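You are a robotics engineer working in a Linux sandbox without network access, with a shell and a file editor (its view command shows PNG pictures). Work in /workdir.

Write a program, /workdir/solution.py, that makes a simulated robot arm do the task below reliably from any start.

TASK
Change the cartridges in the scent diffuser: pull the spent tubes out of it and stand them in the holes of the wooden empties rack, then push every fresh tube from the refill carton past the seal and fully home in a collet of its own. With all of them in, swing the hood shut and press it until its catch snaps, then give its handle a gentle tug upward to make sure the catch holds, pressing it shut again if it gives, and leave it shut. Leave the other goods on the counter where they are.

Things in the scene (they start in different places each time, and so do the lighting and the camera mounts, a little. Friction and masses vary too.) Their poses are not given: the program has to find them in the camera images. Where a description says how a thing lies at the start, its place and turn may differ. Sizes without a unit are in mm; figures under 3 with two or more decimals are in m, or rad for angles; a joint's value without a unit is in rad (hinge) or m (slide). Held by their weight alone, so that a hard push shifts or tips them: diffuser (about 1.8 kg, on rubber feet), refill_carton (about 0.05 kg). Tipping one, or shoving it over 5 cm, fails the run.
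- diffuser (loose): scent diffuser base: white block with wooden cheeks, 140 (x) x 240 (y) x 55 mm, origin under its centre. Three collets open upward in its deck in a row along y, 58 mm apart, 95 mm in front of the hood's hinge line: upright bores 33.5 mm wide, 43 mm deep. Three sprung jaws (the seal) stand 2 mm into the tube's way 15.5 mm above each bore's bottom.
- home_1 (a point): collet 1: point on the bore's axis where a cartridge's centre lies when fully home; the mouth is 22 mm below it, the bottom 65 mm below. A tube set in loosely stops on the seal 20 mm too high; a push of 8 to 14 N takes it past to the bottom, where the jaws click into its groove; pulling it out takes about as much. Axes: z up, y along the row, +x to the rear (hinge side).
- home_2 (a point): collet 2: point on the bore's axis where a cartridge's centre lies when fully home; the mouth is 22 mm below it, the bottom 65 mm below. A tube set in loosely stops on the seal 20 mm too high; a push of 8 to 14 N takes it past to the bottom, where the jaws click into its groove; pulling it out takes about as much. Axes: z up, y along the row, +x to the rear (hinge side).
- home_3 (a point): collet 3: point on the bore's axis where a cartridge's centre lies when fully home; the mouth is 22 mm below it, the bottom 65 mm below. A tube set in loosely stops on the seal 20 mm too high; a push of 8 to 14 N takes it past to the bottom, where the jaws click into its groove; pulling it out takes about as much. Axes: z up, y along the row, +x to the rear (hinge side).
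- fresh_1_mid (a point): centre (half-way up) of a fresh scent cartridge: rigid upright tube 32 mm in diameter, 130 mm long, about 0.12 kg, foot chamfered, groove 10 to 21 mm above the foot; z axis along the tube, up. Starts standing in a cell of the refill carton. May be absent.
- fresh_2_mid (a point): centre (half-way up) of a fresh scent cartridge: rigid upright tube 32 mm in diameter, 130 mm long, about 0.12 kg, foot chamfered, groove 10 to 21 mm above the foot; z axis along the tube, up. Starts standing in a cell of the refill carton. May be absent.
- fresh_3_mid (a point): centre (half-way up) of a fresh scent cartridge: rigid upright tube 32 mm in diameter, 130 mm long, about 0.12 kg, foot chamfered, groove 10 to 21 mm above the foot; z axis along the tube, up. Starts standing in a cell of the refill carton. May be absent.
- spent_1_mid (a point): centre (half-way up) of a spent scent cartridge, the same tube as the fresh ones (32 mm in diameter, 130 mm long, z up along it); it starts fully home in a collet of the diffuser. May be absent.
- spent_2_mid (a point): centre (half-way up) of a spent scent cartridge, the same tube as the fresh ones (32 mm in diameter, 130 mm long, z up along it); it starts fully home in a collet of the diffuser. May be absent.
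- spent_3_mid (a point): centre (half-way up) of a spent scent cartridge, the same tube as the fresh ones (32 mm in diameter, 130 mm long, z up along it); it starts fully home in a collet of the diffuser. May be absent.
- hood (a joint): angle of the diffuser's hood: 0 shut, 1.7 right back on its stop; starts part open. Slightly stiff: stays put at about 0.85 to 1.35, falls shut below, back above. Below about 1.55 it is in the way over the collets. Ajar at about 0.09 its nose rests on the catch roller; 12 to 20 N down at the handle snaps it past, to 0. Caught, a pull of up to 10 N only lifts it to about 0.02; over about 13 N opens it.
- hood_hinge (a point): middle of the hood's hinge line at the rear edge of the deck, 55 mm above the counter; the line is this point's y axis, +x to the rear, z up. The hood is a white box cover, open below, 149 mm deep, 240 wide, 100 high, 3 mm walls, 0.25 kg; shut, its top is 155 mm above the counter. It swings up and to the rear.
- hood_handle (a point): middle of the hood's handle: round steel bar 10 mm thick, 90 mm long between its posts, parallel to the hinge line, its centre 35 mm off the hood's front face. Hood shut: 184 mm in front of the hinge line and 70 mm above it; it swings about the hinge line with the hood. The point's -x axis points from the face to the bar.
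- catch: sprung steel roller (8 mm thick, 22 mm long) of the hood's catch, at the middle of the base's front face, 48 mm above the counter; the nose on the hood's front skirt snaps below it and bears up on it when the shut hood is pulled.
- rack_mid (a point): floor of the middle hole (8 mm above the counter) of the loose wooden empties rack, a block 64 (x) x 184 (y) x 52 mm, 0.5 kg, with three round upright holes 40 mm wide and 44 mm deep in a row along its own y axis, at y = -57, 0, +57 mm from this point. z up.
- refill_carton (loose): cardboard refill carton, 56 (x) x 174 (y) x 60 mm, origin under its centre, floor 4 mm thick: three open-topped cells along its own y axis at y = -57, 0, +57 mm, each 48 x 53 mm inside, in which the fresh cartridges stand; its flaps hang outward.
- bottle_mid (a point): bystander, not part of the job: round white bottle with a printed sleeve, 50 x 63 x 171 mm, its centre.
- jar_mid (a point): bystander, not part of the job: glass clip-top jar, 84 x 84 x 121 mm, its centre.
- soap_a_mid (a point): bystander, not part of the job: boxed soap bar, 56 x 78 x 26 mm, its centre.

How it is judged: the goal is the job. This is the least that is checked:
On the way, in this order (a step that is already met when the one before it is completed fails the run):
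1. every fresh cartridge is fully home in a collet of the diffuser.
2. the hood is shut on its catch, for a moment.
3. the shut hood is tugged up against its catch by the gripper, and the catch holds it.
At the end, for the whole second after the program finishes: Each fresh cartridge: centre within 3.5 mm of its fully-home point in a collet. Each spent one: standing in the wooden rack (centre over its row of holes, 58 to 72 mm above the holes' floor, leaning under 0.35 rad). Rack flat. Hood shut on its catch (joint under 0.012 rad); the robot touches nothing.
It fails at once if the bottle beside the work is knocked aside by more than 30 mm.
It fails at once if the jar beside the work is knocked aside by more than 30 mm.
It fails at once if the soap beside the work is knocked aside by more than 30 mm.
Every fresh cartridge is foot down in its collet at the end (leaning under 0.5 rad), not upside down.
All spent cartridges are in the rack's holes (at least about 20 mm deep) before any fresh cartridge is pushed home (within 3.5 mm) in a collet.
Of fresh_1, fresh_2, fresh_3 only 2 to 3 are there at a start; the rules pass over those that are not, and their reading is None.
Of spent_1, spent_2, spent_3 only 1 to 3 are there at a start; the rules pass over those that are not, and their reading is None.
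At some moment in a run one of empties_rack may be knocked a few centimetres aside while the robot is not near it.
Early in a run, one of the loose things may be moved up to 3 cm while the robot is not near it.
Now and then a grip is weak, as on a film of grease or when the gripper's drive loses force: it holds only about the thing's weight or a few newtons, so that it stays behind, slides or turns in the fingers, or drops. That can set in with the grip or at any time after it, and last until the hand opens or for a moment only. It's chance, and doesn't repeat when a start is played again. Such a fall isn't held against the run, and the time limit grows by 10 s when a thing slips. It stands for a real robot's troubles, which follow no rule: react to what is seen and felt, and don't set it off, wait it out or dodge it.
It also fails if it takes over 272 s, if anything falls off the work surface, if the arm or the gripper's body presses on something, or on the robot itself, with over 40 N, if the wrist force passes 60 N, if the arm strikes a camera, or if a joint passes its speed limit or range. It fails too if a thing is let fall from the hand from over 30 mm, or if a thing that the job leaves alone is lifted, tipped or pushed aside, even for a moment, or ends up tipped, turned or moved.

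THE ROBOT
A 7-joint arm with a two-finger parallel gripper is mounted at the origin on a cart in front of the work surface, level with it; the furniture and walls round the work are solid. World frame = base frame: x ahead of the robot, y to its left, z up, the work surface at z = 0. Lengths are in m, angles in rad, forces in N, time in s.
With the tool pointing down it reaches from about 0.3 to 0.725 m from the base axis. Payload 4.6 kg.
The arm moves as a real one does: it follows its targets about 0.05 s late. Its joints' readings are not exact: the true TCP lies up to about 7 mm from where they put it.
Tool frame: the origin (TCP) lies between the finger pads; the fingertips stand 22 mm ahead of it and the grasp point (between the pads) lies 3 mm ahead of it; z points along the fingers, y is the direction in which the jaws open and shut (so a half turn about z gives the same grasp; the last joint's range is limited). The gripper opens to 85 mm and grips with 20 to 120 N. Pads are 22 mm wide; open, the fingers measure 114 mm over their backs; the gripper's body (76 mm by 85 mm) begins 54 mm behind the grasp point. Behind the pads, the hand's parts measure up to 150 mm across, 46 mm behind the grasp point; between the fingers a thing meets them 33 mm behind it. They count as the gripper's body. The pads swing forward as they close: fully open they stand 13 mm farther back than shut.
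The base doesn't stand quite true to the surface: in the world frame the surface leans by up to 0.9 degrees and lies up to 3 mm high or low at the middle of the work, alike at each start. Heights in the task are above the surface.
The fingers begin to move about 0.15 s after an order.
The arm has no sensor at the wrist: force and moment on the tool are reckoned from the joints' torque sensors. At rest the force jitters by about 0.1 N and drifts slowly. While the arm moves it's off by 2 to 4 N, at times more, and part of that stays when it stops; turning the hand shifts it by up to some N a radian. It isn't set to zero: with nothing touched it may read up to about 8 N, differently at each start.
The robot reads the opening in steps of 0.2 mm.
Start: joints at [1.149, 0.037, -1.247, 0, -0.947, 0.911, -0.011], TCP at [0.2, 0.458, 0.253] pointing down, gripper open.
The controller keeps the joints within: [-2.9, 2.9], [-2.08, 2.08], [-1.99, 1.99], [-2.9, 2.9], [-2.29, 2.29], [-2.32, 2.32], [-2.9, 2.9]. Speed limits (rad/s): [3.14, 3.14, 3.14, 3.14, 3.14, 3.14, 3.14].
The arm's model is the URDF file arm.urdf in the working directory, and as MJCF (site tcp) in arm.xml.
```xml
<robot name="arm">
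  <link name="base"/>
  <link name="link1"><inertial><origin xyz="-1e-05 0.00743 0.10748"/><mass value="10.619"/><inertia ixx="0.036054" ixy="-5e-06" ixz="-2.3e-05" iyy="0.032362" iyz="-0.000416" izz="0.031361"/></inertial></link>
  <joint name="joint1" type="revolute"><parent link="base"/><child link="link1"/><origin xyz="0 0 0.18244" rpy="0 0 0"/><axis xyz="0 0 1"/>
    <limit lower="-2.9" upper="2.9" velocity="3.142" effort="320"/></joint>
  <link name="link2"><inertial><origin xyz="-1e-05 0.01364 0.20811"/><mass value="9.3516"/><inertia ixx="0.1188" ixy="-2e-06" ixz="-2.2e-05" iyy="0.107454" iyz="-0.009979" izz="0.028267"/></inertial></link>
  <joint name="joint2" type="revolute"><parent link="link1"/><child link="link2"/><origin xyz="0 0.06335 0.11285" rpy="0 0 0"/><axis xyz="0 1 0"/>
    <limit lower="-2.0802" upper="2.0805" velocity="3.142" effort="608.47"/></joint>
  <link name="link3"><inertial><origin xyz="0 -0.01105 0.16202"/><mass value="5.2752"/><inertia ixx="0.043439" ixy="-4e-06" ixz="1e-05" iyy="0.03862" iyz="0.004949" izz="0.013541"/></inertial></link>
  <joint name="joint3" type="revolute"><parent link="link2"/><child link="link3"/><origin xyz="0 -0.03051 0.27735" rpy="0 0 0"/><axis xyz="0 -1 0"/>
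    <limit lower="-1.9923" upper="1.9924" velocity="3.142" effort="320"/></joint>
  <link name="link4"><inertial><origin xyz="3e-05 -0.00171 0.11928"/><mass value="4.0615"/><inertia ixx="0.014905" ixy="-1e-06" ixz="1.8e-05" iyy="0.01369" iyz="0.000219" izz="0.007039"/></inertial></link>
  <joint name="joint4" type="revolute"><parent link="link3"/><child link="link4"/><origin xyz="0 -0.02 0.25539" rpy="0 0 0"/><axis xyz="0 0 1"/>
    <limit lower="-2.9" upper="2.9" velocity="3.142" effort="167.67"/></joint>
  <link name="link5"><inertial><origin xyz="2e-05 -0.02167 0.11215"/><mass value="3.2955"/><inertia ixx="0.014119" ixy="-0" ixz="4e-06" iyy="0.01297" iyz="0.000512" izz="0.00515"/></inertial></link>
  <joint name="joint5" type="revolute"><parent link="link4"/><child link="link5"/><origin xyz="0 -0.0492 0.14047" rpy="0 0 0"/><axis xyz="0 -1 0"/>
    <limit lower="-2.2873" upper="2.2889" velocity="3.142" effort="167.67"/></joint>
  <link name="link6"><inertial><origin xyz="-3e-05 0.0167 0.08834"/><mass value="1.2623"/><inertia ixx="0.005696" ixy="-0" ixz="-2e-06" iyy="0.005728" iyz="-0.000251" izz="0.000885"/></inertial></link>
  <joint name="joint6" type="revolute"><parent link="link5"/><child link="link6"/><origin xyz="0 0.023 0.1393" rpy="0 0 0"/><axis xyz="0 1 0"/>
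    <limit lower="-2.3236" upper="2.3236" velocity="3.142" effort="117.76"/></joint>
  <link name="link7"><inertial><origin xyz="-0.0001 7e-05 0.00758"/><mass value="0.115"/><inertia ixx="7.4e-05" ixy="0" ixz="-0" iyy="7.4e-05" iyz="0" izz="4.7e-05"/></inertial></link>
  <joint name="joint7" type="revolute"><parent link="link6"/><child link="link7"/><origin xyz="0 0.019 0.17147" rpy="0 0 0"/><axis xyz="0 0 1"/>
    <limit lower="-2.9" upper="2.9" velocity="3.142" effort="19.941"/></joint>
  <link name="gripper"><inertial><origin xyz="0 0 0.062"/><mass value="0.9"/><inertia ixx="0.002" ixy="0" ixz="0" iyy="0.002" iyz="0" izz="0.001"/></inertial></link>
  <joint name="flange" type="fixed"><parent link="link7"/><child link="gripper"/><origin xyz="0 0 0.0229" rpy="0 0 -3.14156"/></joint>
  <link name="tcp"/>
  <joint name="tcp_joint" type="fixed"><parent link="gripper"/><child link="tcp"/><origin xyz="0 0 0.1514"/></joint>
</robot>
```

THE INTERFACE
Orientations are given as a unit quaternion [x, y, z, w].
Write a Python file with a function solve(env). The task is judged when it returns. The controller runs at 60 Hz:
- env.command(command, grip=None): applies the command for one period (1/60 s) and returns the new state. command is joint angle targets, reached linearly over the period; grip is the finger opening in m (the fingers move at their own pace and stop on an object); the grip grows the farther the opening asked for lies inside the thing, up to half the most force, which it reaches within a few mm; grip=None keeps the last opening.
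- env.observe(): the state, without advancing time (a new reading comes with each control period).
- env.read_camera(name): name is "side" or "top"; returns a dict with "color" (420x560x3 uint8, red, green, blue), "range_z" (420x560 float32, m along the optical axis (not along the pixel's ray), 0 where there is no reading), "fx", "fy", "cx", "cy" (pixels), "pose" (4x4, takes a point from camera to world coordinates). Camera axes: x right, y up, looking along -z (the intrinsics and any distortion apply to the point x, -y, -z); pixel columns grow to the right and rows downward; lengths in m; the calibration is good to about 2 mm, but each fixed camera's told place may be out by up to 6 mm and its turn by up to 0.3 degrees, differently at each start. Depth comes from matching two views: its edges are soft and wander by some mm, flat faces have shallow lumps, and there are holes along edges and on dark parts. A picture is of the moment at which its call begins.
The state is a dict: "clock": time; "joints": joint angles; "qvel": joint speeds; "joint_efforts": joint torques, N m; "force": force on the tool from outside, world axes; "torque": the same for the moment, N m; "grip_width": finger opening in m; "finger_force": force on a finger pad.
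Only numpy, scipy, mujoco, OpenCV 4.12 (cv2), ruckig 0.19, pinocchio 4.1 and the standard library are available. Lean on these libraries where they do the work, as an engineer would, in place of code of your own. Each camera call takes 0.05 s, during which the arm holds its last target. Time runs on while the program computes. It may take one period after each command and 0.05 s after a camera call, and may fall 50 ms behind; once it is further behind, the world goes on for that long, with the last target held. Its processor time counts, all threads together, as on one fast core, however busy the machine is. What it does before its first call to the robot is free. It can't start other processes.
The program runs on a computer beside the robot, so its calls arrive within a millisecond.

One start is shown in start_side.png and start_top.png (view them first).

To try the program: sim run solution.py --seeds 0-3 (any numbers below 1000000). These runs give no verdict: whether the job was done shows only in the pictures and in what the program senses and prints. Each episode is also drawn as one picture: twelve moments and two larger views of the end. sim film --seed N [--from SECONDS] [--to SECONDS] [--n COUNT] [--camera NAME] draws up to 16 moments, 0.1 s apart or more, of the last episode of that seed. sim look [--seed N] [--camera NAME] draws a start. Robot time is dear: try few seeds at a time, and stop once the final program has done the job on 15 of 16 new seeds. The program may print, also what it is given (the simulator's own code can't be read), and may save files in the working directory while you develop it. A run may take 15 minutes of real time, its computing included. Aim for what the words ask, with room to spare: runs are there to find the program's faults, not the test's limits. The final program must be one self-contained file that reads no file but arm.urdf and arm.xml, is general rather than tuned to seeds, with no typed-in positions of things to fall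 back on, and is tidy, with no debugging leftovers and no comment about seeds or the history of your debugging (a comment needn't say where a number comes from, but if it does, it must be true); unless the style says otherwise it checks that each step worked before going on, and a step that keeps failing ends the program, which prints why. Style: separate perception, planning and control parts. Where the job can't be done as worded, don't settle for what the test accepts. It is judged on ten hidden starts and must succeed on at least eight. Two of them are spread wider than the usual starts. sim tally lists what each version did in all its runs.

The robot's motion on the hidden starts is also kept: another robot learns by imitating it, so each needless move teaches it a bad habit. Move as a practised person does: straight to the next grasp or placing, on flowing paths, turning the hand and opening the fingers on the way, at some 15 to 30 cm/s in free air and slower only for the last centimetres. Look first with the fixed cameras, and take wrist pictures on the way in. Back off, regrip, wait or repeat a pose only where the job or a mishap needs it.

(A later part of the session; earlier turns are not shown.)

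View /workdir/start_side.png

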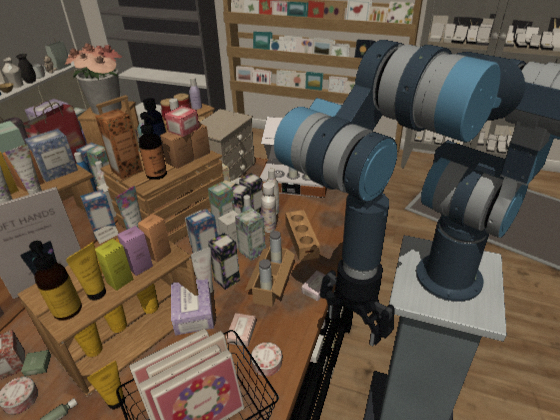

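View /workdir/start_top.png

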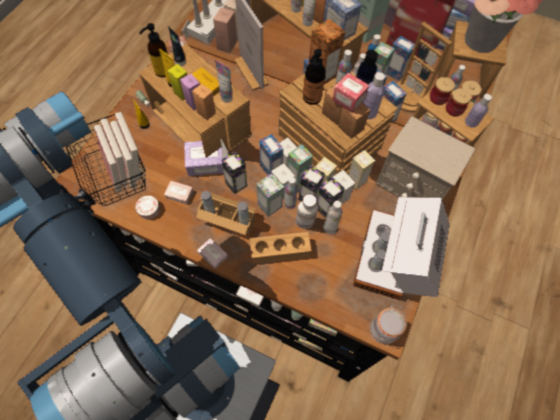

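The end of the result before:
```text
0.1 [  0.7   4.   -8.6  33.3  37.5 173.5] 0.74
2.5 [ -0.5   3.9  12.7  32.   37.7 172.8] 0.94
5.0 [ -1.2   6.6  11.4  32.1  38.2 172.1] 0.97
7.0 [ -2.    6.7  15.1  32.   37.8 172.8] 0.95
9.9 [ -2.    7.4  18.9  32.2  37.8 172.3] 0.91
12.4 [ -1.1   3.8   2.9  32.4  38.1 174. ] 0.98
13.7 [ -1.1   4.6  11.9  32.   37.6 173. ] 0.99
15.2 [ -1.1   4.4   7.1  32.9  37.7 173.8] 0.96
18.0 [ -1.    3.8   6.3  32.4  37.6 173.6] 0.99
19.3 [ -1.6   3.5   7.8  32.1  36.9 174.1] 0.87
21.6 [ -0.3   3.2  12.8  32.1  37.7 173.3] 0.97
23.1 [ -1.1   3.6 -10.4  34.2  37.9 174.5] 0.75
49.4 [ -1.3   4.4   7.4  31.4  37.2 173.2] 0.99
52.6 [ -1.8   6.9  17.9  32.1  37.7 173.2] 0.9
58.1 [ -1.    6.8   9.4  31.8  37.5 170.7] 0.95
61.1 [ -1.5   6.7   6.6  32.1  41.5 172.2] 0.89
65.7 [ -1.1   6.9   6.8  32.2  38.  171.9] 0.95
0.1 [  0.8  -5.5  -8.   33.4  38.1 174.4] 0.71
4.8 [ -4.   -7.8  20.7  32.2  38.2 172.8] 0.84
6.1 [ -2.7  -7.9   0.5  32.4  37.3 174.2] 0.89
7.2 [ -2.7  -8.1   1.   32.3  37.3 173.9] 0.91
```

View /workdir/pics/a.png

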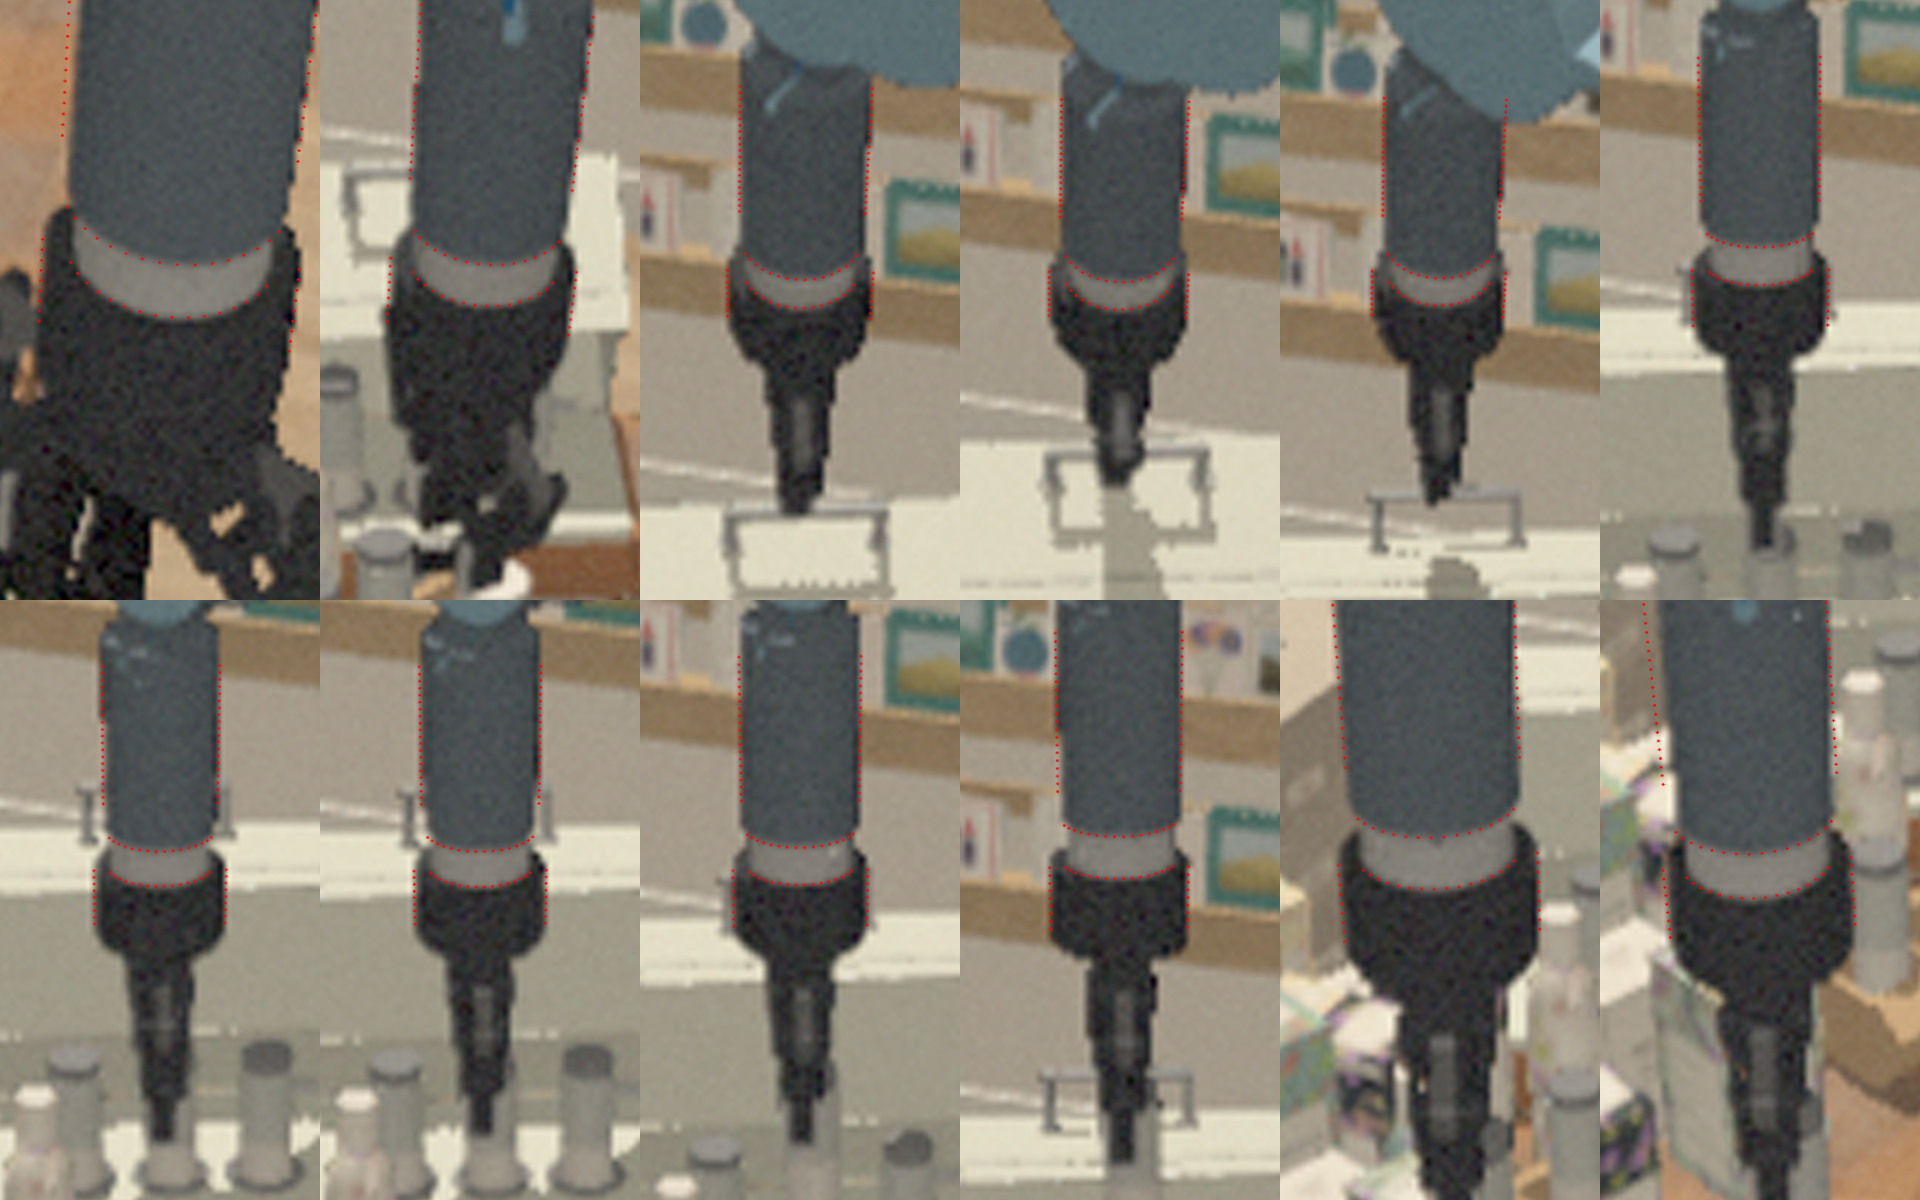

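```bash
cd /workdir; cat > solution.py <<'E'
"""Change the cartridges of a scent diffuser with a 7-joint arm and two fixed cameras.

Perception  finds the things in the depth images, fits their outlines to the colour images, and keeps
            them in one Kalman filter together with the errors of the camera mounts and of the arm.
Planning    chooses hand turns that clear the clutter and lays rounded paths over a height map.
Control     streams those paths to the arm and does the force-guided moves.
Job         puts the steps in order, checks each one and repeats it after a mishap.

Poses are in the counter's frame: the world frame, trued to the counter's top.
"""
from collections import deque
from functools import cached_property

import cv2
import mujoco
import numpy as np
import ruckig
from scipy.ndimage import gaussian_filter1d

cv2.setNumThreads(1)

DT = 1 / 60
UP = np.array([0.0, 0.0, 1.0])

TUBE_RADIUS, TUBE_LENGTH = 0.016, 0.130
HANG = 0.117                    # from the TCP down to the foot of a tube in the hand

DECK_Z, COLLET_FLOOR = 0.055, 0.012
COLLETS = [(-0.025, y) for y in (-0.058, 0.0, 0.058)]
HINGE = np.array([0.070, 0.0, 0.055])
HANDLE = np.array([-0.184, 0.0, 0.070])          # from the hinge, with the hood shut
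HOOD_DEPTH, HOOD_HEIGHT, HOOD_SKIRT, HOOD_OPEN = 0.149, 0.100, 0.024, 1.7

RACK_Z, RACK_FLOOR = 0.052, 0.008
CARTON_Z, CARTON_FLOOR = 0.060, 0.004
ROW = [(0.0, y) for y in (-0.057, 0.0, 0.057)]   # holes of the rack, cells of the carton


class Failure(Exception):
    """The job cannot go on."""


class Mishap(Exception):
    """A step went wrong in a way that another try may mend."""


# ---------------------------------------------------------------------------------------- geometry

def rotation(vector):
    return cv2.Rodrigues(np.asarray(vector, float))[0]


def rot_z(angle):
    c, s = np.cos(angle), np.sin(angle)
    return np.array([[c, -s, 0.0], [s, c, 0.0], [0.0, 0.0, 1.0]])


def unit(v):
    return v / np.linalg.norm(v, axis=-1, keepdims=True)


def to_counter(pose, points):
    """Points of a thing that stands at pose = (x, y, yaw, ...)."""
    return np.asarray(points, float) @ rot_z(pose[2]).T + [pose[0], pose[1], 0.0]


def on_hood(pose, points):
    """Points of the hood, given from its hinge; pose = (x, y, yaw, hood angle)."""
    return to_counter(pose, np.asarray(points, float) @ rotation([0, pose[3], 0]).T + HINGE)


def box_corners(xs, ys, zs):
    return np.array([(x, y, z) for x in xs for y in ys for z in zs])


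HOOD_CORNERS = np.vstack([box_corners((-HOOD_DEPTH, 0), (-0.12, 0.12), (0, HOOD_HEIGHT)),
                          box_corners((-HOOD_DEPTH,), (-0.12, 0.12), (-HOOD_SKIRT,))])
HANDLE_CORNERS = HANDLE + box_corners((-0.005, 0.035), (-0.05, 0.05), (-0.005, 0.005))
TOOL_DOWN = np.array([[0.0, 1.0, 0.0], [1.0, 0.0, 0.0], [0.0, 0.0, -1.0]])


def tool_axes(pose):
    """A hand pose is (x, y, z, heading of the jaws' axis, lean about x, lean about y)."""
    return rotation([pose[4], pose[5], 0.0]) @ rot_z(pose[3]) @ TOOL_DOWN


def shifted(pose, offset):
    return pose + np.r_[offset, 0.0, 0.0, 0.0]


class Arm:
    """Kinematics, in the robot's base frame."""

    def __init__(self):
        self.model = mujoco.MjModel.from_xml_path("arm.xml")
        self.data = mujoco.MjData(self.model)

    def forward(self, q):
        self.data.qpos[:] = q
        mujoco.mj_kinematics(self.model, self.data)
        return self.data.site_xpos[0].copy(), self.data.site_xmat[0].reshape(3, 3).copy()

    def skeleton(self, q):
        tcp, _ = self.forward(q)
        return np.vstack([self.data.xpos, tcp])

    def inverse(self, q, position, axes):
        """Joints near q for a tool pose; the spare freedom shares the bend between the two elbows."""
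        jacobian = np.zeros((6, 7))
        share = np.array([0, 0, -0.6, 0, 0.8, 0, 0])
        for _ in range(2):
            p, r = self.forward(q)
            mujoco.mj_comPos(self.model, self.data)
            mujoco.mj_jacSite(self.model, self.data, jacobian[:3], jacobian[3:], 0)
            error = np.r_[position - p, cv2.Rodrigues(axes @ r.T)[0].ravel()]
            posture = -min(0.02, 2 * np.linalg.norm(error)) * (share @ q) * share
            gram = jacobian @ jacobian.T + 1e-5 * np.eye(6)
            q = q + posture + jacobian.T @ np.linalg.solve(gram, error - jacobian @ posture)
        return q


# -------------------------------------------------------------------------------------- perception
# An outline is an array (n, 2, 3): n points on visible edges, each with a second one 1 mm along it.

def line(a, b, step=0.006):
    a, b = np.asarray(a, float), np.asarray(b, float)
    count = max(2, round(np.linalg.norm(b - a) / step))
    points = a + (b - a) * ((np.arange(count) + 0.5) / count)[:, None]
    return np.stack([points, points + 0.001 * unit(b - a)], 1)


def lines(*corners):
    return np.vstack([line(a, b) for a, b in zip(corners, corners[1:])])


def arc(centre, radius, count=20, span=np.pi, u=(1, 0, 0), v=(0, 1, 0)):
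    angles = span * (2 * (np.arange(count) + 0.5) / count - 1)
    angles = np.stack([angles, angles + 0.001 / radius], 1)[..., None]
    return np.asarray(centre) + radius * (np.cos(angles) * u + np.sin(angles) * v)


def rectangle(half_x, half_y, z):
    return lines(*[(sx * half_x, sy * half_y, z) for sx, sy in ((-1, -1), (1, -1), (1, 1), (-1, 1), (-1, -1))])


def cylinder_outline(origin, axis, eye, sides=(), rims=()):
    """Sides (radius, from, to) and near rims (radius, at) of cylinders on one axis, seen from eye."""
    across = unit(np.cross(axis, eye - origin))
    near = np.cross(across, axis)
    parts = [line(origin + a * axis + s * r * across, origin + b * axis + s * r * across, 0.004)
             for r, a, b in sides for s in (-1, 1)]
    parts += [arc(origin + at * axis, r, round(500 * r), 1.1, near, across) for r, at in rims]
    return np.vstack(parts)


def standing_tube_outline(foot, eye):
    return np.vstack([arc(foot + TUBE_LENGTH * UP, TUBE_RADIUS, 24),
                      cylinder_outline(foot, UP, eye, sides=[(TUBE_RADIUS, 0.075, 0.123)])])


RACK_OUTLINE = np.vstack([rectangle(0.032, 0.092, RACK_Z)] + [arc((*xy, RACK_Z), 0.020) for xy in ROW])
CARTON_OUTLINE = rectangle(0.025, 0.084, CARTON_Z)
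DECK_OUTLINE = np.vstack([lines((0.0, -0.12, DECK_Z), (-0.07, -0.12, DECK_Z), (-0.07, 0.12, DECK_Z), (0.0, 0.12, DECK_Z))]
                         + [arc((*xy, DECK_Z), 0.0235) for xy in COLLETS])
HOOD_OUTLINE = np.vstack(
    [lines(*[(-HOOD_DEPTH, y, z) for y, z in ((-0.12, -HOOD_SKIRT), (0.12, -HOOD_SKIRT), (0.12, HOOD_HEIGHT),
                                             (-0.12, HOOD_HEIGHT), (-0.12, -HOOD_SKIRT))])])
HOOD_FACE = box_corners((-HOOD_DEPTH,), np.linspace(-0.1, 0.1, 13), np.linspace(-0.005, 0.085, 6))


def diffuser_outline(pose):
    return np.vstack([to_counter(pose, DECK_OUTLINE), on_hood(pose, HOOD_OUTLINE)])


class Belief:
    """Kalman filter over everything that is not known exactly."""

    SPREAD = {
        "base": [0.009, 0.009, 0.002],           # lean and height of the counter
        "top": [0.0035] * 3 + [0.003] * 3,       # errors of the camera mounts
        "side": [0.0035] * 3 + [0.003] * 3,
        "joints": [0.003] * 7,
        "held": [0.02, 0.02],                    # foot of the held tube: across the pads, along the fingers
        "diffuser": [0.02, 0.02, 0.2, 0.2],
        "rack": [0.02, 0.02, 0.2],
        "carton": [0.02, 0.02, 0.2],
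        **{f"fresh{cell}": [0.02, 0.02] for cell in range(3)},
    }
    PIVOT = np.array([0.5, 0.0, 0.0])

    def __init__(self, arm):
        self.arm = arm
        ends = np.cumsum([len(s) for s in self.SPREAD.values()])
        self.index = {key: np.arange(end - len(s), end) for (key, s), end in zip(self.SPREAD.items(), ends)}
        self.spread = np.concatenate(list(self.SPREAD.values()))
        self.x = np.zeros(ends[-1])
        self.cov = np.diag(self.spread ** 2)

    def __getitem__(self, key):
        return self.x[self.index[key]]

    def reset(self, key, value, part=slice(None)):
        """Forget what was known of a thing and start again from value."""
        i = self.index[key][part]
        self.x[i] = value
        self.cov[i, :] = self.cov[:, i] = 0.0
        self.cov[i, i] = self.spread[i] ** 2

    def from_world(self, position, axes):
        lean_x, lean_y, height = self["base"]
        r = rotation([lean_x, lean_y, 0.0])
        return r @ (position - self.PIVOT) + self.PIVOT + height * UP, r @ axes

    def to_world(self, position, axes):
        origin, r = self.from_world(np.zeros(3), np.eye(3))
        return r.T @ (position - origin), r.T @ axes

    def camera(self, name, told):
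        error = self[name]
        return self.from_world(told[:3, 3] + error[:3], rotation(error[3:]) @ told[:3, :3])

    def hand(self, q):
        return self.from_world(*self.arm.forward(q + self["joints"]))

    def joints_for(self, q, pose):
        offsets = self["joints"]
        return self.arm.inverse(q + offsets, *self.to_world(pose[:3], tool_axes(pose))) - offsets

    def foot_in_hand(self):
        across, hang = self["held"]
        return np.array([across, 0.0, hang])

    def foot(self, q):
        position, axes = self.hand(q)
        return position + axes @ self.foot_in_hand()

    def jacobian(self, function, keys):
        value = function()
        result = np.zeros((len(value), len(self.x)))
        for i in np.concatenate([self.index[key] for key in keys]):
            self.x[i] += 1e-5
            result[:, i] = (function() - value) / 1e-5
            self.x[i] -= 1e-5
        return value, result

    def fuse(self, misfit, keys, noise):
        """Learn that misfit() is zero, give or take noise (a covariance), unless that is past belief."""
        value, jacobian = self.jacobian(misfit, keys)
        total = jacobian @ self.cov @ jacobian.T + noise
        if value @ np.linalg.solve(total, value) > 25:
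            return False
        gain = np.linalg.solve(total, jacobian @ self.cov).T
        self.x -= gain @ value
        self.cov -= gain @ total @ gain.T
        return True


class Picture:
    """One camera frame, looked at through the belief's present idea of the camera's pose."""

    def __init__(self, name, frame, joints, belief):
        self.name, self.joints, self.belief = name, joints, belief
        self.colour, self.depth = frame["color"].astype(np.float32), frame["range_z"]
        self.told = frame["pose"]
        self.focal = np.array([frame["fx"], -frame["fy"]])
        self.centre = np.array([frame["cx"], frame["cy"]])

    @property
    def eye(self):
        return self.belief.camera(self.name, self.told)[0]

    def project(self, points):
        eye, axes = self.belief.camera(self.name, self.told)
        local = (points - eye) @ axes
        return self.centre - self.focal * local[..., :2] / local[..., 2:]

    def project_outline(self, outline):
        pixels = self.project(outline)
        along = unit(pixels[:, 1] - pixels[:, 0])
        return pixels[:, 0], along[:, ::-1] * [-1, 1]

    def _rays(self, direction):
        """Component of every pixel's ray along a direction in the camera's frame."""
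        rows, columns = self.depth.shape
        u = (np.arange(columns) - self.centre[0]) / self.focal[0] * direction[0]
        v = (np.arange(rows) - self.centre[1]) / self.focal[1] * direction[1] - direction[2]
        return u.astype(np.float32) + v.astype(np.float32)[:, None]

    def cloud(self, depth=None):
        eye, axes = self.belief.camera(self.name, self.told)
        depth = self.depth if depth is None else depth
        return np.stack([eye[i] + depth * self._rays(axes[i]) for i in range(3)], -1)

    def cloud_at(self, z):
        eye, axes = self.belief.camera(self.name, self.told)
        return self.cloud((z - eye[2]) / np.minimum(self._rays(axes[2]), -1e-3))

    @cached_property
    def height(self):
        """Height of what each pixel shows; thin holes are filled, wide ones count as close to the camera."""
        eye, axes = self.belief.camera(self.name, self.told)
        seen = (self.depth > 0).astype(np.float32)
        filled = cv2.blur(self.depth, (5, 5)) / np.maximum(cv2.blur(seen, (5, 5)), 0.01)
        return np.float32(eye[2]) + np.where(self.depth > 0, self.depth, filled) * self._rays(axes[2])

    @staticmethod
    def sample(image, pixels, interpolation=cv2.INTER_LINEAR):
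        grid = pixels.astype(np.float32).reshape(-1, pixels.shape[-2], 2)
        values = cv2.remap(image, grid, None, interpolation, borderMode=cv2.BORDER_REPLICATE)
        return values.reshape(pixels.shape[:-1] + image.shape[2:])

    def above(self, points):
        """How far the surface seen toward each point lies above it."""
        return self.sample(self.height, self.project(points)) - points[..., 2]

    def edge_scores(self, pixels, normals, heights):
        """Mean edge response (0 to 1) of outlines placed at pixels (..., n, 2); hidden points count 0.3."""
        size = np.array(self.depth.shape[::-1])
        flat = pixels.reshape(-1, 2)
        low = np.clip([flat[:, 0].min() - 2, flat[:, 1].min() - 2], 0, size - 4).astype(int)
        high = np.clip([flat[:, 0].max() + 3, flat[:, 1].max() + 3], low + 4, size).astype(int)
        window = np.s_[low[1]:high[1], low[0]:high[0]]
        gx, gy = (cv2.Sobel(self.colour[window], cv2.CV_32F, *d, scale=1 / 8) for d in ((1, 0), (0, 1)))
        tensor = [cv2.transform(a * b, np.ones((1, 3))) for a, b in ((gx, gx), (gx, gy), (gy, gy))]
        values = self.sample(cv2.merge(tensor + [self.height[window]]), pixels - low.astype(np.float32))
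        xx, xy, yy, seen = np.moveaxis(values, -1, 0)
        nx, ny = np.moveaxis(normals.astype(np.float32), -1, 0)
        response = ((xx * (nx * nx) + xy * (2 * nx * ny) + yy * (ny * ny)) / (xx + yy + 36)) ** 2
        return np.where(seen > heights + 0.04, np.float32(0.3), response).mean(-1)

    def score(self, outlines):
        pixels, normals = zip(*map(self.project_outline, outlines))
        return self.edge_scores(np.array(pixels), np.array(normals), np.array(outlines)[:, :, 0, 2])

    def score_shifted(self, outline, shifts):
        """Scores of one outline moved by each of the shifts (m, 3)."""
        pixels, normals = self.project_outline(outline)
        slopes = (self.project(outline[:, 0] + 0.02 * np.eye(3)[:, None]) - pixels) / 0.02
        moved = shifts.astype(np.float32) @ slopes.reshape(3, -1).astype(np.float32)
        moved = moved.reshape(len(shifts), -1, 2) + pixels.astype(np.float32)
        return self.edge_scores(moved, normals, outline[:, 0, 2].astype(np.float32))

    def nearest_edges(self, pixels, normals, reach):
        """Distance along each normal to the likeliest colour edge, and how sure an edge it is."""
        offsets = np.arange(-reach - 0.75, reach + 0.76, 0.25)
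        profile = self.sample(self.colour, pixels[:, None] + offsets[:, None] * normals[:, None], cv2.INTER_CUBIC)
        slope = np.linalg.norm(profile[:, 4:] - profile[:, :-4], axis=-1)
        before, here, after, offsets = slope[:, :-2], slope[:, 1:-1], slope[:, 2:], offsets[3:-3]
        peaks = (here >= before) & (here > after)
        best = np.arange(len(pixels)), (peaks * np.sqrt(here) * np.exp(-0.5 * (offsets / reach) ** 2)).argmax(1)
        fraction = 0.5 * (before - after)[best] / np.minimum((before - 2 * here + after)[best], -1e-6)
        return offsets[best[1]] + 0.25 * np.clip(fraction, -1, 1), peaks[best] * np.clip((here[best] - 6) / 16, 0, 1)

    def align(self, outline, keys, shift=np.zeros(3), least=0.3):
        """Fit outline() to the colour edges, starting moved by shift, and update the belief with the fit.

        The fit is dropped if under the share `least` of the outline finds an edge."""
        belief = self.belief
        points = outline()
        pixels, normals = self.project_outline(points)
        _, jacobian = belief.jacobian(lambda: (self.project(outline()[:, 0]) * normals).sum(1), [self.name, *keys])
        # Two extra unknowns take up the error that all edges of one outline share.
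        jacobian = np.c_[jacobian, normals]
        count = len(belief.x)
        prior = np.eye(count + 2) / 0.2 ** 2
        prior[:count, :count] = np.linalg.inv(belief.cov)
        visible = self.above(points[:, 0] + shift) < 0.04
        moved = ((self.project(points[:, 0] + shift) - pixels) * normals).sum(1)
        for reach in (2.0, 1.5, 1.25):
            offsets, strength = self.nearest_edges(pixels + moved[:, None] * normals, normals, reach)
            found = moved + offsets
            for _ in range(4):
                weights = visible * strength / (1 + ((found - moved) / (0.3 * reach)) ** 2) / 0.7 ** 2
                information = prior + jacobian.T @ (weights[:, None] * jacobian)
                step = np.linalg.solve(information, jacobian.T @ (weights * found))
                moved = jacobian @ step
        support = np.mean(visible * strength * (abs(found - moved) < 0.7))
        if support < least or step @ prior @ step > 30:
            return False
        belief.x += step[:count]
        belief.cov = np.linalg.inv(information)[:count, :count]
        return True


def shift_grid(reach, step, u=(1, 0, 0), v=(0, 1, 0)):
    ticks = np.arange(-round(reach / step), round(reach / step) + 1) * step
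    return (ticks[:, None, None] * u + ticks[None, :, None] * v).reshape(-1, 3)


class Plan:
    """The working part of the counter as a grid, on which things are matched and heights are kept."""

    CELL = 0.005
    XS, YS = np.arange(0.05, 0.95, CELL), np.arange(-0.70, 0.70, CELL)
    XY = np.stack(np.meshgrid(XS, YS, indexing="ij"), -1)

    @classmethod
    def level(cls, z):
        return np.dstack([cls.XY, np.full(cls.XY.shape[:2], z)])

    @classmethod
    def cells(cls, points):
        index = np.rint((points[..., :2] - cls.XY[0, 0]) / cls.CELL).astype(int)
        return tuple(np.clip(index[..., i], 0, cls.XY.shape[i] - 1) for i in (0, 1))

    @classmethod
    def footprint(cls, corners):
        mask = np.zeros(cls.XY.shape[:2], np.uint8)
        hull = cv2.convexHull(np.stack(cls.cells(corners)[::-1], -1).astype(np.int32))
        return cv2.fillConvexPoly(mask, hull, 1) > 0

    @classmethod
    def disc(cls, radius):
        size = 2 * round(radius / cls.CELL) + 1
        return cv2.getStructuringElement(cv2.MORPH_ELLIPSE, (size, size))

    @classmethod
    def match(cls, layers, radius, yaws):
        """Best (score, x, y, yaw) for each yaw, best first; layers are (evidence, template(x, y)) pairs."""
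        ticks = np.arange(-round(radius / cls.CELL), round(radius / cls.CELL) + 1) * cls.CELL
        x, y = np.meshgrid(ticks, ticks, indexing="ij")
        results = []
        for yaw in yaws:
            local = np.cos(yaw) * x + np.sin(yaw) * y, np.cos(yaw) * y - np.sin(yaw) * x
            score = sum(cv2.filter2D(evidence.astype(np.float32), -1, template(*local).astype(np.float32),
                                     borderType=cv2.BORDER_CONSTANT) for evidence, template in layers)
            best = np.unravel_index(score.argmax(), score.shape)
            results.append((score[best], *cls.XY[best], yaw))
        return np.array(sorted(results, reverse=True))


def evenly(mask):
    return mask / mask.sum()


def from_row(x, y):
    return np.hypot(x, y - 0.057 * np.clip(np.round(y / 0.057), -1, 1))


def rack_template(x, y):
    outside = np.maximum(abs(x) - 0.032, abs(y) - 0.092)
    return (evenly((outside < -0.003) & (from_row(x, y) > 0.021)) - 0.5 * evenly(from_row(x, y) < 0.011)
            - 0.6 * evenly((outside > 0.006) & (outside < 0.018)))


def deck_template(x, y):
    outside = np.maximum(-0.07 - x, abs(y) - 0.12)
    return evenly((outside < -0.002) & (outside > -0.03) & (x < 0)) - evenly((outside > 0.006) & (outside < 0.024) & (x < 0))


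def carton_template(x, y):
    outside = np.maximum(abs(x) - 0.028, abs(y) - 0.087)
    return evenly((outside < 0.008) & (abs(x) > 0.015)) - 0.7 * evenly((outside > 0.03) & (outside < 0.045))


def cells_template(x, y):
    return evenly(from_row(x, y) < 0.008)


class Perception:
    """What is where, from the cameras and from touch."""

    HAND_KEYS = ["base", "joints"]

    def __init__(self, env, belief):
        self.env, self.belief = env, belief
        self.fresh = set()          # cells of the carton that hold a tube
        self.loaded = set()         # collets that hold a tube
        self.racked = set()         # holes of the rack that hold a tube
        self.clutter = None         # heights of all the other things

    def take(self, *names):
        pictures = []
        for name in names:
            joints = self.env.observe()["joints"]
            pictures.append(Picture(name, self.env.read_camera(name), joints, self.belief))
        return pictures

    def collet(self, i):
        return to_counter(self.belief["diffuser"], (*COLLETS[i], COLLET_FLOOR))

    def hole(self, i):
        return to_counter(self.belief["rack"], (*ROW[i], RACK_FLOOR))

    def fresh_foot(self, cell):
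        return np.r_[self.belief[f"fresh{cell}"], CARTON_FLOOR]

    def standing_tubes(self):
        return ([self.collet(i) for i in self.loaded] + [self.hole(i) for i in self.racked]
                + [self.fresh_foot(cell) for cell in self.fresh])

    # The first look.

    def survey(self):
        top, again, side = self.take("top", "top", "side")
        self._level(top, again)
        top.height = (top.height + again.height) / 2
        pixels = top.project(Plan.level(RACK_Z))
        height, colour = top.sample(top.height, pixels), top.sample(top.colour, pixels)
        tinted = colour.min(-1) < 0.72 * colour.max(-1)
        level = np.exp(-((height - RACK_Z) / 0.016) ** 2)
        self._find_rack(top, level * tinted)
        self._find_diffuser(top, level * ~tinted)
        self._find_carton(top, tinted * np.clip((height - 0.015) / 0.02, 0, 1) * (height < 0.11))
        self.check_collets([top])
        self._map_clutter(top)
        self._register(side)
        self.see_hand(side)

    def _level(self, *pictures):
        """Fit the counter's top and tie the top camera to it."""
        points = []
        for picture in pictures:
            cloud = picture.cloud()
            flat = (abs(cloud[..., 2]) < 0.028) & (abs(cloud[..., 0] - 0.55) < 0.3) & (abs(cloud[..., 1]) < 0.6)
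            flat = cv2.morphologyEx(flat.astype(np.uint8), cv2.MORPH_CLOSE, np.ones((3, 3)))
            points.append(cloud[(cv2.erode(flat, np.ones((9, 9))) > 0) & (picture.depth > 0)])
        points = np.vstack(points)[::3]
        design, weights = np.c_[points[:, :2], np.ones(len(points))], np.ones(len(points))
        for width in np.geomspace(0.03, 0.009, 8):
            plane = np.linalg.lstsq(design * weights[:, None], points[:, 2] * weights, rcond=None)[0]
            weights = np.clip(1 - ((points[:, 2] - design @ plane) / width) ** 2, 0, 1)
        marks = np.array([[0.4, -0.3, 1.0], [0.4, 0.3, 1.0], [0.7, 0.0, 1.0]])
        marks[:, 2] = marks @ plane
        told = pictures[0].told
        marks = (marks - told[:3, 3]) @ told[:3, :3]

        def heights():
            eye, axes = self.belief.camera("top", told)
            return marks @ axes[2] + eye[2]

        if not self.belief.fuse(heights, ["base", "top"], 0.001 ** 2 * np.eye(3) + 0.002 ** 2):
            raise Failure("the counter's top is not where it should be")

    @staticmethod
    def _search(pictures, outline, pose, reach, turn, step=0.003):
        """Best (score, pose) of outline(pose, picture) within reach and turn of pose."""
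        shifts, best = shift_grid(reach, step), (-1.0, None)
        for change in np.arange(-round(turn / 0.04), round(turn / 0.04) + 1) * 0.04:
            trial = np.array(pose, float)
            if change:
                trial[2] += change
            scores = np.mean([p.score_shifted(outline(trial, p), shifts) for p in pictures], 0)
            if scores.max() > best[0]:
                trial[:2] += shifts[scores.argmax(), :2]
                best = scores.max(), trial
        return best

    def _find_rack(self, top, evidence):
        guesses = Plan.match([(evidence, rack_template)], 0.12, np.arange(0, np.pi, np.pi / 24))
        _, pose = max((self._search([top], self._rack_outline, g[1:], 0.012, 0.08) for g in guesses[:3]),
                      key=lambda found: found[0])
        self.belief.reset("rack", pose)
        if not top.align(lambda: to_counter(self.belief["rack"], RACK_OUTLINE), ["rack"], least=0.45):
            raise Failure("the rack was not found")

    def _find_diffuser(self, top, evidence):
        angles = np.arange(0, HOOD_OPEN + 0.01, 0.05)
        options = []
        for score, *pose in Plan.match([(evidence, deck_template)], 0.165, np.arange(-np.pi, np.pi, np.pi / 20))[:6]:
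            faces = self._hood_face_scores([top], pose, angles)
            options.append((score + faces.max(), pose))
        _, pose = self._search([top], lambda p, _: to_counter(p, DECK_OUTLINE), max(options)[1], 0.018, 0.12)
        self.belief.reset("diffuser", [*pose, 0.0])
        self.see_hood([top])
        if not top.align(lambda: diffuser_outline(self.belief["diffuser"]), ["diffuser"], least=0.4):
            raise Failure("the diffuser was not found")

    def _find_carton(self, top, cardboard):
        pixels = top.project(Plan.level(CARTON_FLOOR + TUBE_LENGTH))
        height, colour = top.sample(top.height, pixels), top.sample(top.colour, pixels)
        grey = colour.min(-1) > 0.75 * colour.max(-1)
        raised = height - cv2.morphologyEx(height, cv2.MORPH_OPEN, Plan.disc(0.03))
        caps = (grey * (abs(height - 0.125) < 0.025) * np.clip(raised / 0.04, 0, 1)).astype(np.float32)
        taken = Plan.footprint(to_counter(self.belief["rack"], box_corners((-0.04, 0.04), (-0.1, 0.1), (0,))))
        taken |= Plan.footprint(to_counter(self.belief["diffuser"], box_corners((-0.07, 0.1), (-0.13, 0.13), (0,))))
        caps = cv2.blur(caps * ~taken, (3, 3))
        score, *pose = Plan.match([(cardboard * ~taken, carton_template), (caps, cells_template)],
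                                  0.14, np.arange(0, np.pi, np.pi / 24))[0]
        for cell, xy in enumerate(ROW):
            foot = to_counter(pose, (*xy, CARTON_FLOOR))
            fit, found = self._search([top], self._fresh_outline, foot[:2], 0.018, 0, 0.002)
            if caps[Plan.cells(found)] > 0.3 and fit > 0.35:
                self.fresh.add(cell)
                self.belief.reset(f"fresh{cell}", found)
                self._align_fresh(top, cell)
        if len(self.fresh) < 2:
            raise Failure("the carton with the fresh cartridges was not found")
        self.belief.reset("carton", self._search([top], lambda p, _: to_counter(p, CARTON_OUTLINE), pose, 0.012, 0.16)[1])

    def _register(self, side):
        """Tie the side camera to the top one by the rack and the fresh tubes, which both see."""
        def outline():
            return np.vstack([to_counter(self.belief["rack"], RACK_OUTLINE)]
                             + [standing_tube_outline(self.fresh_foot(cell), side.eye) for cell in self.fresh])

        side.align(outline, ["rack"] + [f"fresh{cell}" for cell in self.fresh], self._image_shift(side, outline(), 0.02))

    @staticmethod
    def _image_shift(picture, outline, reach):
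        axes = picture.told[:3, :3]
        shifts = shift_grid(reach, 0.002, axes[:, 0], axes[:, 1])
        return shifts[picture.score_shifted(outline, shifts).argmax()]

    def _map_clutter(self, top):
        """Heights of all but the arm and the things of the job, whose places may change."""
        def covered(corners, margin):
            hull = cv2.convexHull(np.rint(top.project(corners)).astype(np.int32))
            mask = cv2.fillConvexPoly(np.zeros(top.depth.shape, np.uint8), hull, 1)
            return cv2.dilate(mask, np.ones((2 * margin + 1,) * 2)) > 0

        cloud, diffuser = top.cloud(), self.belief["diffuser"]
        base = to_counter(diffuser, box_corners((-0.075, 0.075), (-0.125, 0.125), (0, DECK_Z)))
        known = [base, to_counter(self.belief["rack"], box_corners((-0.032, 0.032), (-0.092, 0.092), (0, RACK_Z))),
                 to_counter(self.belief["carton"], box_corners((-0.045, 0.045), (-0.1, 0.1), (0, CARTON_Z)))]
        known += [foot + box_corners((-0.014, 0.014), (-0.014, 0.014), (0.04, TUBE_LENGTH))
                  for foot in [self.fresh_foot(cell) for cell in self.fresh] + [self.collet(i) for i in range(3)]]
        hood = covered(on_hood(diffuser, np.vstack([HOOD_CORNERS, HANDLE_CORNERS])), 3)
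        skip = hood | (top.depth == 0)
        for corners in known:
            skip |= covered(corners, 3) & (cloud[..., 2] < corners[:, 2].max() + 0.02)
        joints = self.belief.arm.skeleton(top.joints)
        high = cloud[..., 2] > 0.2
        arm = np.zeros(top.depth.shape, np.uint8)
        bones = np.linspace(joints[:-1], joints[1:], 4).reshape(-1, 3)
        arm[high] = np.min([((cloud[high][:, :2] - bone[:2]) ** 2).sum(1) for bone in bones], 0) < 0.13 ** 2
        skip |= cv2.dilate(arm, np.ones((13, 13))) > 0
        self.clutter = np.zeros(Plan.XY.shape[:2], np.float32)
        np.maximum.at(self.clutter, Plan.cells(cloud[~skip]), cloud[~skip][:, 2])
        # The top of a bottle could hide behind the hood, beside the diffuser.
        hidden = top.cloud_at(0.18)[hood & (cloud[..., 2] > 0.18)]
        hidden = hidden[abs((hidden[:, :2] - diffuser[:2]) @ rot_z(diffuser[2])[:2, 1]) > 0.135]
        np.maximum.at(self.clutter, Plan.cells(hidden), 0.18)

    # Keeping track.

    @staticmethod
    def _rack_outline(pose, _):
        return to_counter(pose, RACK_OUTLINE)

    @staticmethod
    def _fresh_outline(xy, picture):
        return standing_tube_outline(np.r_[xy, CARTON_FLOOR], picture.eye)

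    def _align_fresh(self, picture, cell):
        key = f"fresh{cell}"
        return picture.align(lambda: self._fresh_outline(self.belief[key], picture), [key], least=0.4)

    def _moved_to(self, pictures, outline, pose, reach, turn):
        """A pose that fits the pictures clearly better than the believed one, or None."""
        near, _ = self._search(pictures, outline, pose, 0.003, 0, 0.0015)
        far, _ = self._search(pictures, outline, pose, reach, 0, 0.004)
        if near > 0.45 and far < near + 0.02:
            return None
        _, rough = self._search(pictures, lambda *args: outline(*args)[::2], pose, reach, turn, 0.004)
        best, found = self._search(pictures, outline, rough, 0.003, min(turn, 0.04), 0.0015)
        return found if best > max(near + 0.07, 0.42) else None

    def see_rack(self, pictures):
        moved = self._moved_to(pictures, self._rack_outline, self.belief["rack"], 0.06, 0.4)
        if moved is not None:
            print("the rack has been moved")
            self.belief.reset("rack", moved)
        for picture in pictures:
            picture.align(lambda: to_counter(self.belief["rack"], RACK_OUTLINE), ["rack"])

    def see_diffuser(self, pictures):
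        moved = self._moved_to(pictures, lambda p, _: diffuser_outline(p), self.belief["diffuser"], 0.04, 0.2)
        if moved is not None:
            print("the diffuser has been moved")
            self.belief.reset("diffuser", moved)
        for picture in pictures:
            picture.align(lambda: diffuser_outline(self.belief["diffuser"]), ["diffuser"], least=0.2)

    def see_carton(self, pictures):
        old = self.belief["carton"]
        feet = {cell: (self.fresh_foot(cell) - [*old[:2], 0]) @ rot_z(old[2]) for cell in self.fresh}

        def outline(pose, picture):
            return np.vstack([to_counter(pose, CARTON_OUTLINE)[::2]]
                             + [standing_tube_outline(to_counter(pose, f), picture.eye) for f in feet.values()])

        moved = self._moved_to(pictures, outline, old, 0.04, 0.2) if feet else None
        if moved is not None:
            print("the carton has been moved")
            self.belief.reset("carton", moved)
        for cell, foot in feet.items():
            key = f"fresh{cell}"
            if moved is not None:
                self.belief.reset(key, to_counter(moved, foot)[:2])
            nudged = self._moved_to(pictures, self._fresh_outline, self.belief[key], 0.012, 0)
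            if nudged is not None:
                self.belief.reset(key, nudged)
            for picture in pictures:
                self._align_fresh(picture, cell)

    @staticmethod
    def _hood_face_scores(pictures, pose, angles):
        faces = np.array([on_hood([*pose[:3], angle], HOOD_FACE) for angle in angles])
        return np.mean([np.exp(-(p.above(faces) / 0.012) ** 2).mean(1) for p in pictures], 0)

    def see_hood(self, pictures):
        """Find the hood's angle anew."""
        pose = self.belief["diffuser"]
        angles = np.arange(0, HOOD_OPEN + 0.03, 0.015)
        outlines = [on_hood([*pose[:3], angle], HOOD_OUTLINE[::2]) for angle in angles]
        scores = np.mean([p.score(outlines) for p in pictures], 0) + 0.5 * self._hood_face_scores(pictures, pose, angles)
        self.belief.reset("diffuser", angles[scores.argmax()], 3)
        return angles[scores.argmax()]

    def see_hand(self, side):
        """Tie the arm to the side camera by the round parts of its wrist."""
        def outline():
            position, axes = self.belief.hand(side.joints)
            return cylinder_outline(position, -axes[:, 2], side.eye, sides=[(0.0321, 0.185, 0.26), (0.0377, 0.116, 0.148)],
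                                    rims=[(0.0321, 0.1743), (0.0292, 0.1514)])

        return side.align(outline, self.HAND_KEYS, self._image_shift(side, outline(), 0.02), least=0.5)

    def see_held_tube(self, side):
        """Check how the tube hangs: it may have slid or turned in the fingers."""
        def outline(held):
            position, axes = self.belief.hand(side.joints)
            foot = position + axes @ [held[0], 0.0, held[1]]
            return cylinder_outline(foot, unit(position - foot), side.eye, sides=[(TUBE_RADIUS, 0.004, 0.072)],
                                    rims=[(TUBE_RADIUS, 0.003), (TUBE_RADIUS, 0.021)])

        side.align(lambda: outline(self.belief["held"]), self.HAND_KEYS + ["held"], least=0.4)

    def check_collets(self, pictures):
        """Tell by depth which collets hold a tube; one that is hidden keeps its state."""
        for i in range(3):
            votes = []
            for picture in pictures:
                foot = self.collet(i)
                toward = unit((picture.eye - foot) * [1, 1, 0])
                gaps = picture.above(foot + TUBE_RADIUS * toward + np.linspace(0.085, 0.12, 6)[:, None] * UP)
                votes += [gap > -0.028 for gap in gaps if gap < 0.025]
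            if len(votes) >= 3:
                (self.loaded.add if np.mean(votes) > 0.5 else self.loaded.discard)(i)

    def feel_foot(self, joints, seat, key, spread):
        """The held tube's foot is at seat(), within spread along the tool's three axes."""
        axes = self.belief.hand(joints)[1]
        return self.belief.fuse(lambda: (self.belief.foot(joints) - seat()) @ axes,
                                self.HAND_KEYS + ["held", key], np.diag(np.square(spread)))
E
cat > off.py <<'E'
import pickle,numpy as np,cv2,time,sys
import solution as S
from u import load
np.set_printoptions(precision=3,suppress=True,linewidth=200)
class Fake:
    def __init__(s,pics): s.pics=list(pics);s.i=0
    def observe(s): return s.pics[s.i][1]
    def read_camera(s,n):
        assert s.pics[s.i][0]==n,(n,s.pics[s.i][0]); s.i+=1; return s.pics[s.i-1][2]
def start(seed):
    d=load(seed);return Fake([('top',d['s'],d['top'][0]),('top',d['s'],d['top'][1]),('side',d['s'],d['side'][0])])
def overlay(pic,outs,box,Z=4):
    im=cv2.resize(pic.colour[...,::-1].astype(np.uint8),None,fx=Z,fy=Z,interpolation=cv2.INTER_CUBIC)
    for o in outs:
        for u in pic.project(o[:,0]): cv2.circle(im,tuple(np.round(((u+.5)*Z-.5)*4).astype(int)),3,(0,0,255),-1,cv2.LINE_AA,2)
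    return im[box[1]*Z:box[3]*Z,box[0]*Z:box[2]*Z]
def outs(P,pic):
    b=P.belief
    return [S.to_counter(b['rack'],S.RACK_OUTLINE),S.to_counter(b['carton'],S.CARTON_OUTLINE),S.diffuser_outline(b['diffuser'])]+[S.standing_tube_outline(f,pic.eye) for f in P.standing_tubes()]
def tile(ims,n):
    ims=ims+[ims[0]*0]*(-len(ims)%n);return np.vstack([np.hstack(ims[i:i+n]) for i in range(0,len(ims),n)])
E
cat > v.py <<'E'
from off import *
A=[];B=[];C=[]
oa=S.Picture.align
def al(s,*a,**k):
    r=oa(s,*a,**k);print(int(r),end='');return r
S.Picture.align=al
for s in range(16):
    e=start(s);P=S.Perception(e,S.Belief(S.Arm()));t=time.process_time()
    try:P.survey()
    except S.Failure as f: print(s,f);continue
    b=P.belief;print(' ',s,round(time.process_time()-t,2),P.fresh,P.loaded,b['diffuser'],b['rack'],b['base']*1e3,(b['side']*1e3).round(0))
    e.i=0;top,_,side=P.take('top','top','side')
    A.append(overlay(top,outs(P,top),(160,170,440,310),2)[:, :]);B.append(overlay(side,outs(P,side),(220,170,350,330),3))
    C.append(cv2.resize(cv2.applyColorMap((P.clutter[::-1,::-1]/.3*255).clip(0,255).astype(np.uint8),cv2.COLORMAP_TURBO),None,fx=1.7,fy=1.7,interpolation=0))
cv2.imwrite('pics/a.png',tile(A,4));cv2.imwrite('pics/b.png',tile(B[:10],5));cv2.imwrite('pics/c.png',tile(C,4))
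E
OMP_NUM_THREADS=1 python v.py
```

```text
1111111  0 0.95 {0, 1, 2} {0, 2} [ 0.557 -0.328 -1.24   1.281] [0.459 0.007 1.194] [-2.557  1.861  1.998] [ 1. -1.  4. -3. -2.  0.]
111111  1 0.91 {0, 1} {0, 1, 2} [ 0.568 -0.278 -1.196  1.029] [0.489 0.237 0.311] [-4.096  3.644  3.079] [ 1.  1. -0.  2.  1.  1.]
1111111  2 0.94 {0, 1, 2} {0, 2} [ 0.567 -0.352 -1.403  1.205] [0.461 0.268 0.783] [-3.693  3.162  2.548] [-3.  1.  5. -5.  1. -2.]
1111111  3 0.91 {0, 1, 2} {0, 1, 2} [ 0.481 -0.258 -0.891  1.044] [0.441 0.057 2.558] [ 1.466 -1.459 -0.725] [ 1. -0. -1. -1.  1. -0.]
111111  4 0.9 {0, 2} {0, 2} [ 0.516 -0.265 -0.641  1.178] [0.449 0.015 3.055] [-2.254  2.762  2.515] [ 1.  2.  2. -1. -0. -3.]
1111111  5 0.93 {0, 1, 2} {1} [ 0.49  -0.227 -1.075  1.318] [0.44  0.329 1.699] [-0.699  5.54   2.686] [ 2.  1. -0. -0. -1. -2.]
111111  6 0.94 {0, 2} {2} [ 0.501 -0.249 -0.991  1.047] [ 0.439 -0.061  2.53 ] [0.676 6.526 0.077] [ 1. -1.  0. -3.  1.  0.]
1111111  7 0.91 {0, 1, 2} {0, 1, 2} [ 0.547 -0.33  -0.919  1.103] [0.451 0.23  1.047] [-2.592  7.813  1.346] [ 1. -1.  0. -2.  0. -0.]
111111  8 0.89 {0, 1} {1, 2} [ 0.473 -0.235 -0.765  1.051] [0.42  0.06  1.847] [-0.663  2.019 -0.18 ] [ 2.  4. -2.  1.  0.  0.]
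111111  9 0.94 {1, 2} {0, 1} [ 0.559 -0.277 -1.22   1.084] [0.463 0.018 2.841] [-2.262  5.696  0.553] [ 0. -2.  4. -3. -2. -3.]
1111111  10 1.12 {0, 1, 2} {1} [ 0.517 -0.273 -0.44   1.288] [ 0.43  -0.027  2.682] [-6.836  1.789  4.363] [ 1. -4.  2. -0. -0. -1.]
111111  11 0.91 {0, 2} {0, 1, 2} [ 0.557 -0.309 -1.491  1.057] [ 0.419 -0.033  2.988] [-3.832  4.251  1.45 ] [-3.  0. -1.  1.  3. -4.]
1111111  12 1.04 {0, 1, 2} {2} [ 0.485 -0.216 -1.036  1.123] [0.433 0.279 0.434] [-3.388  8.244 -1.888] [ 1.  1.  1. -2. -1. -3.]
111111  13 0.97 {1, 2} {2} [ 0.494 -0.237 -0.808  1.324] [ 0.448 -0.066  1.894] [0.146 3.092 2.868] [ 2.  1. -1.  0. -1.  0.]
1111111  14 0.93 {0, 1, 2} {0, 1, 2} [ 0.591 -0.304 -1.206  1.219] [0.429 0.341 1.661] [1.263 4.058 0.183] [-1.  4.  2. -5.  1. -2.]
1111111  15 0.93 {0, 1, 2} {1} [ 0.503 -0.292 -0.672  1.041] [0.429 0.251 1.113] [-3.995  3.222  2.395] [ 2. -2.  1. -1. -1.  1.]
```

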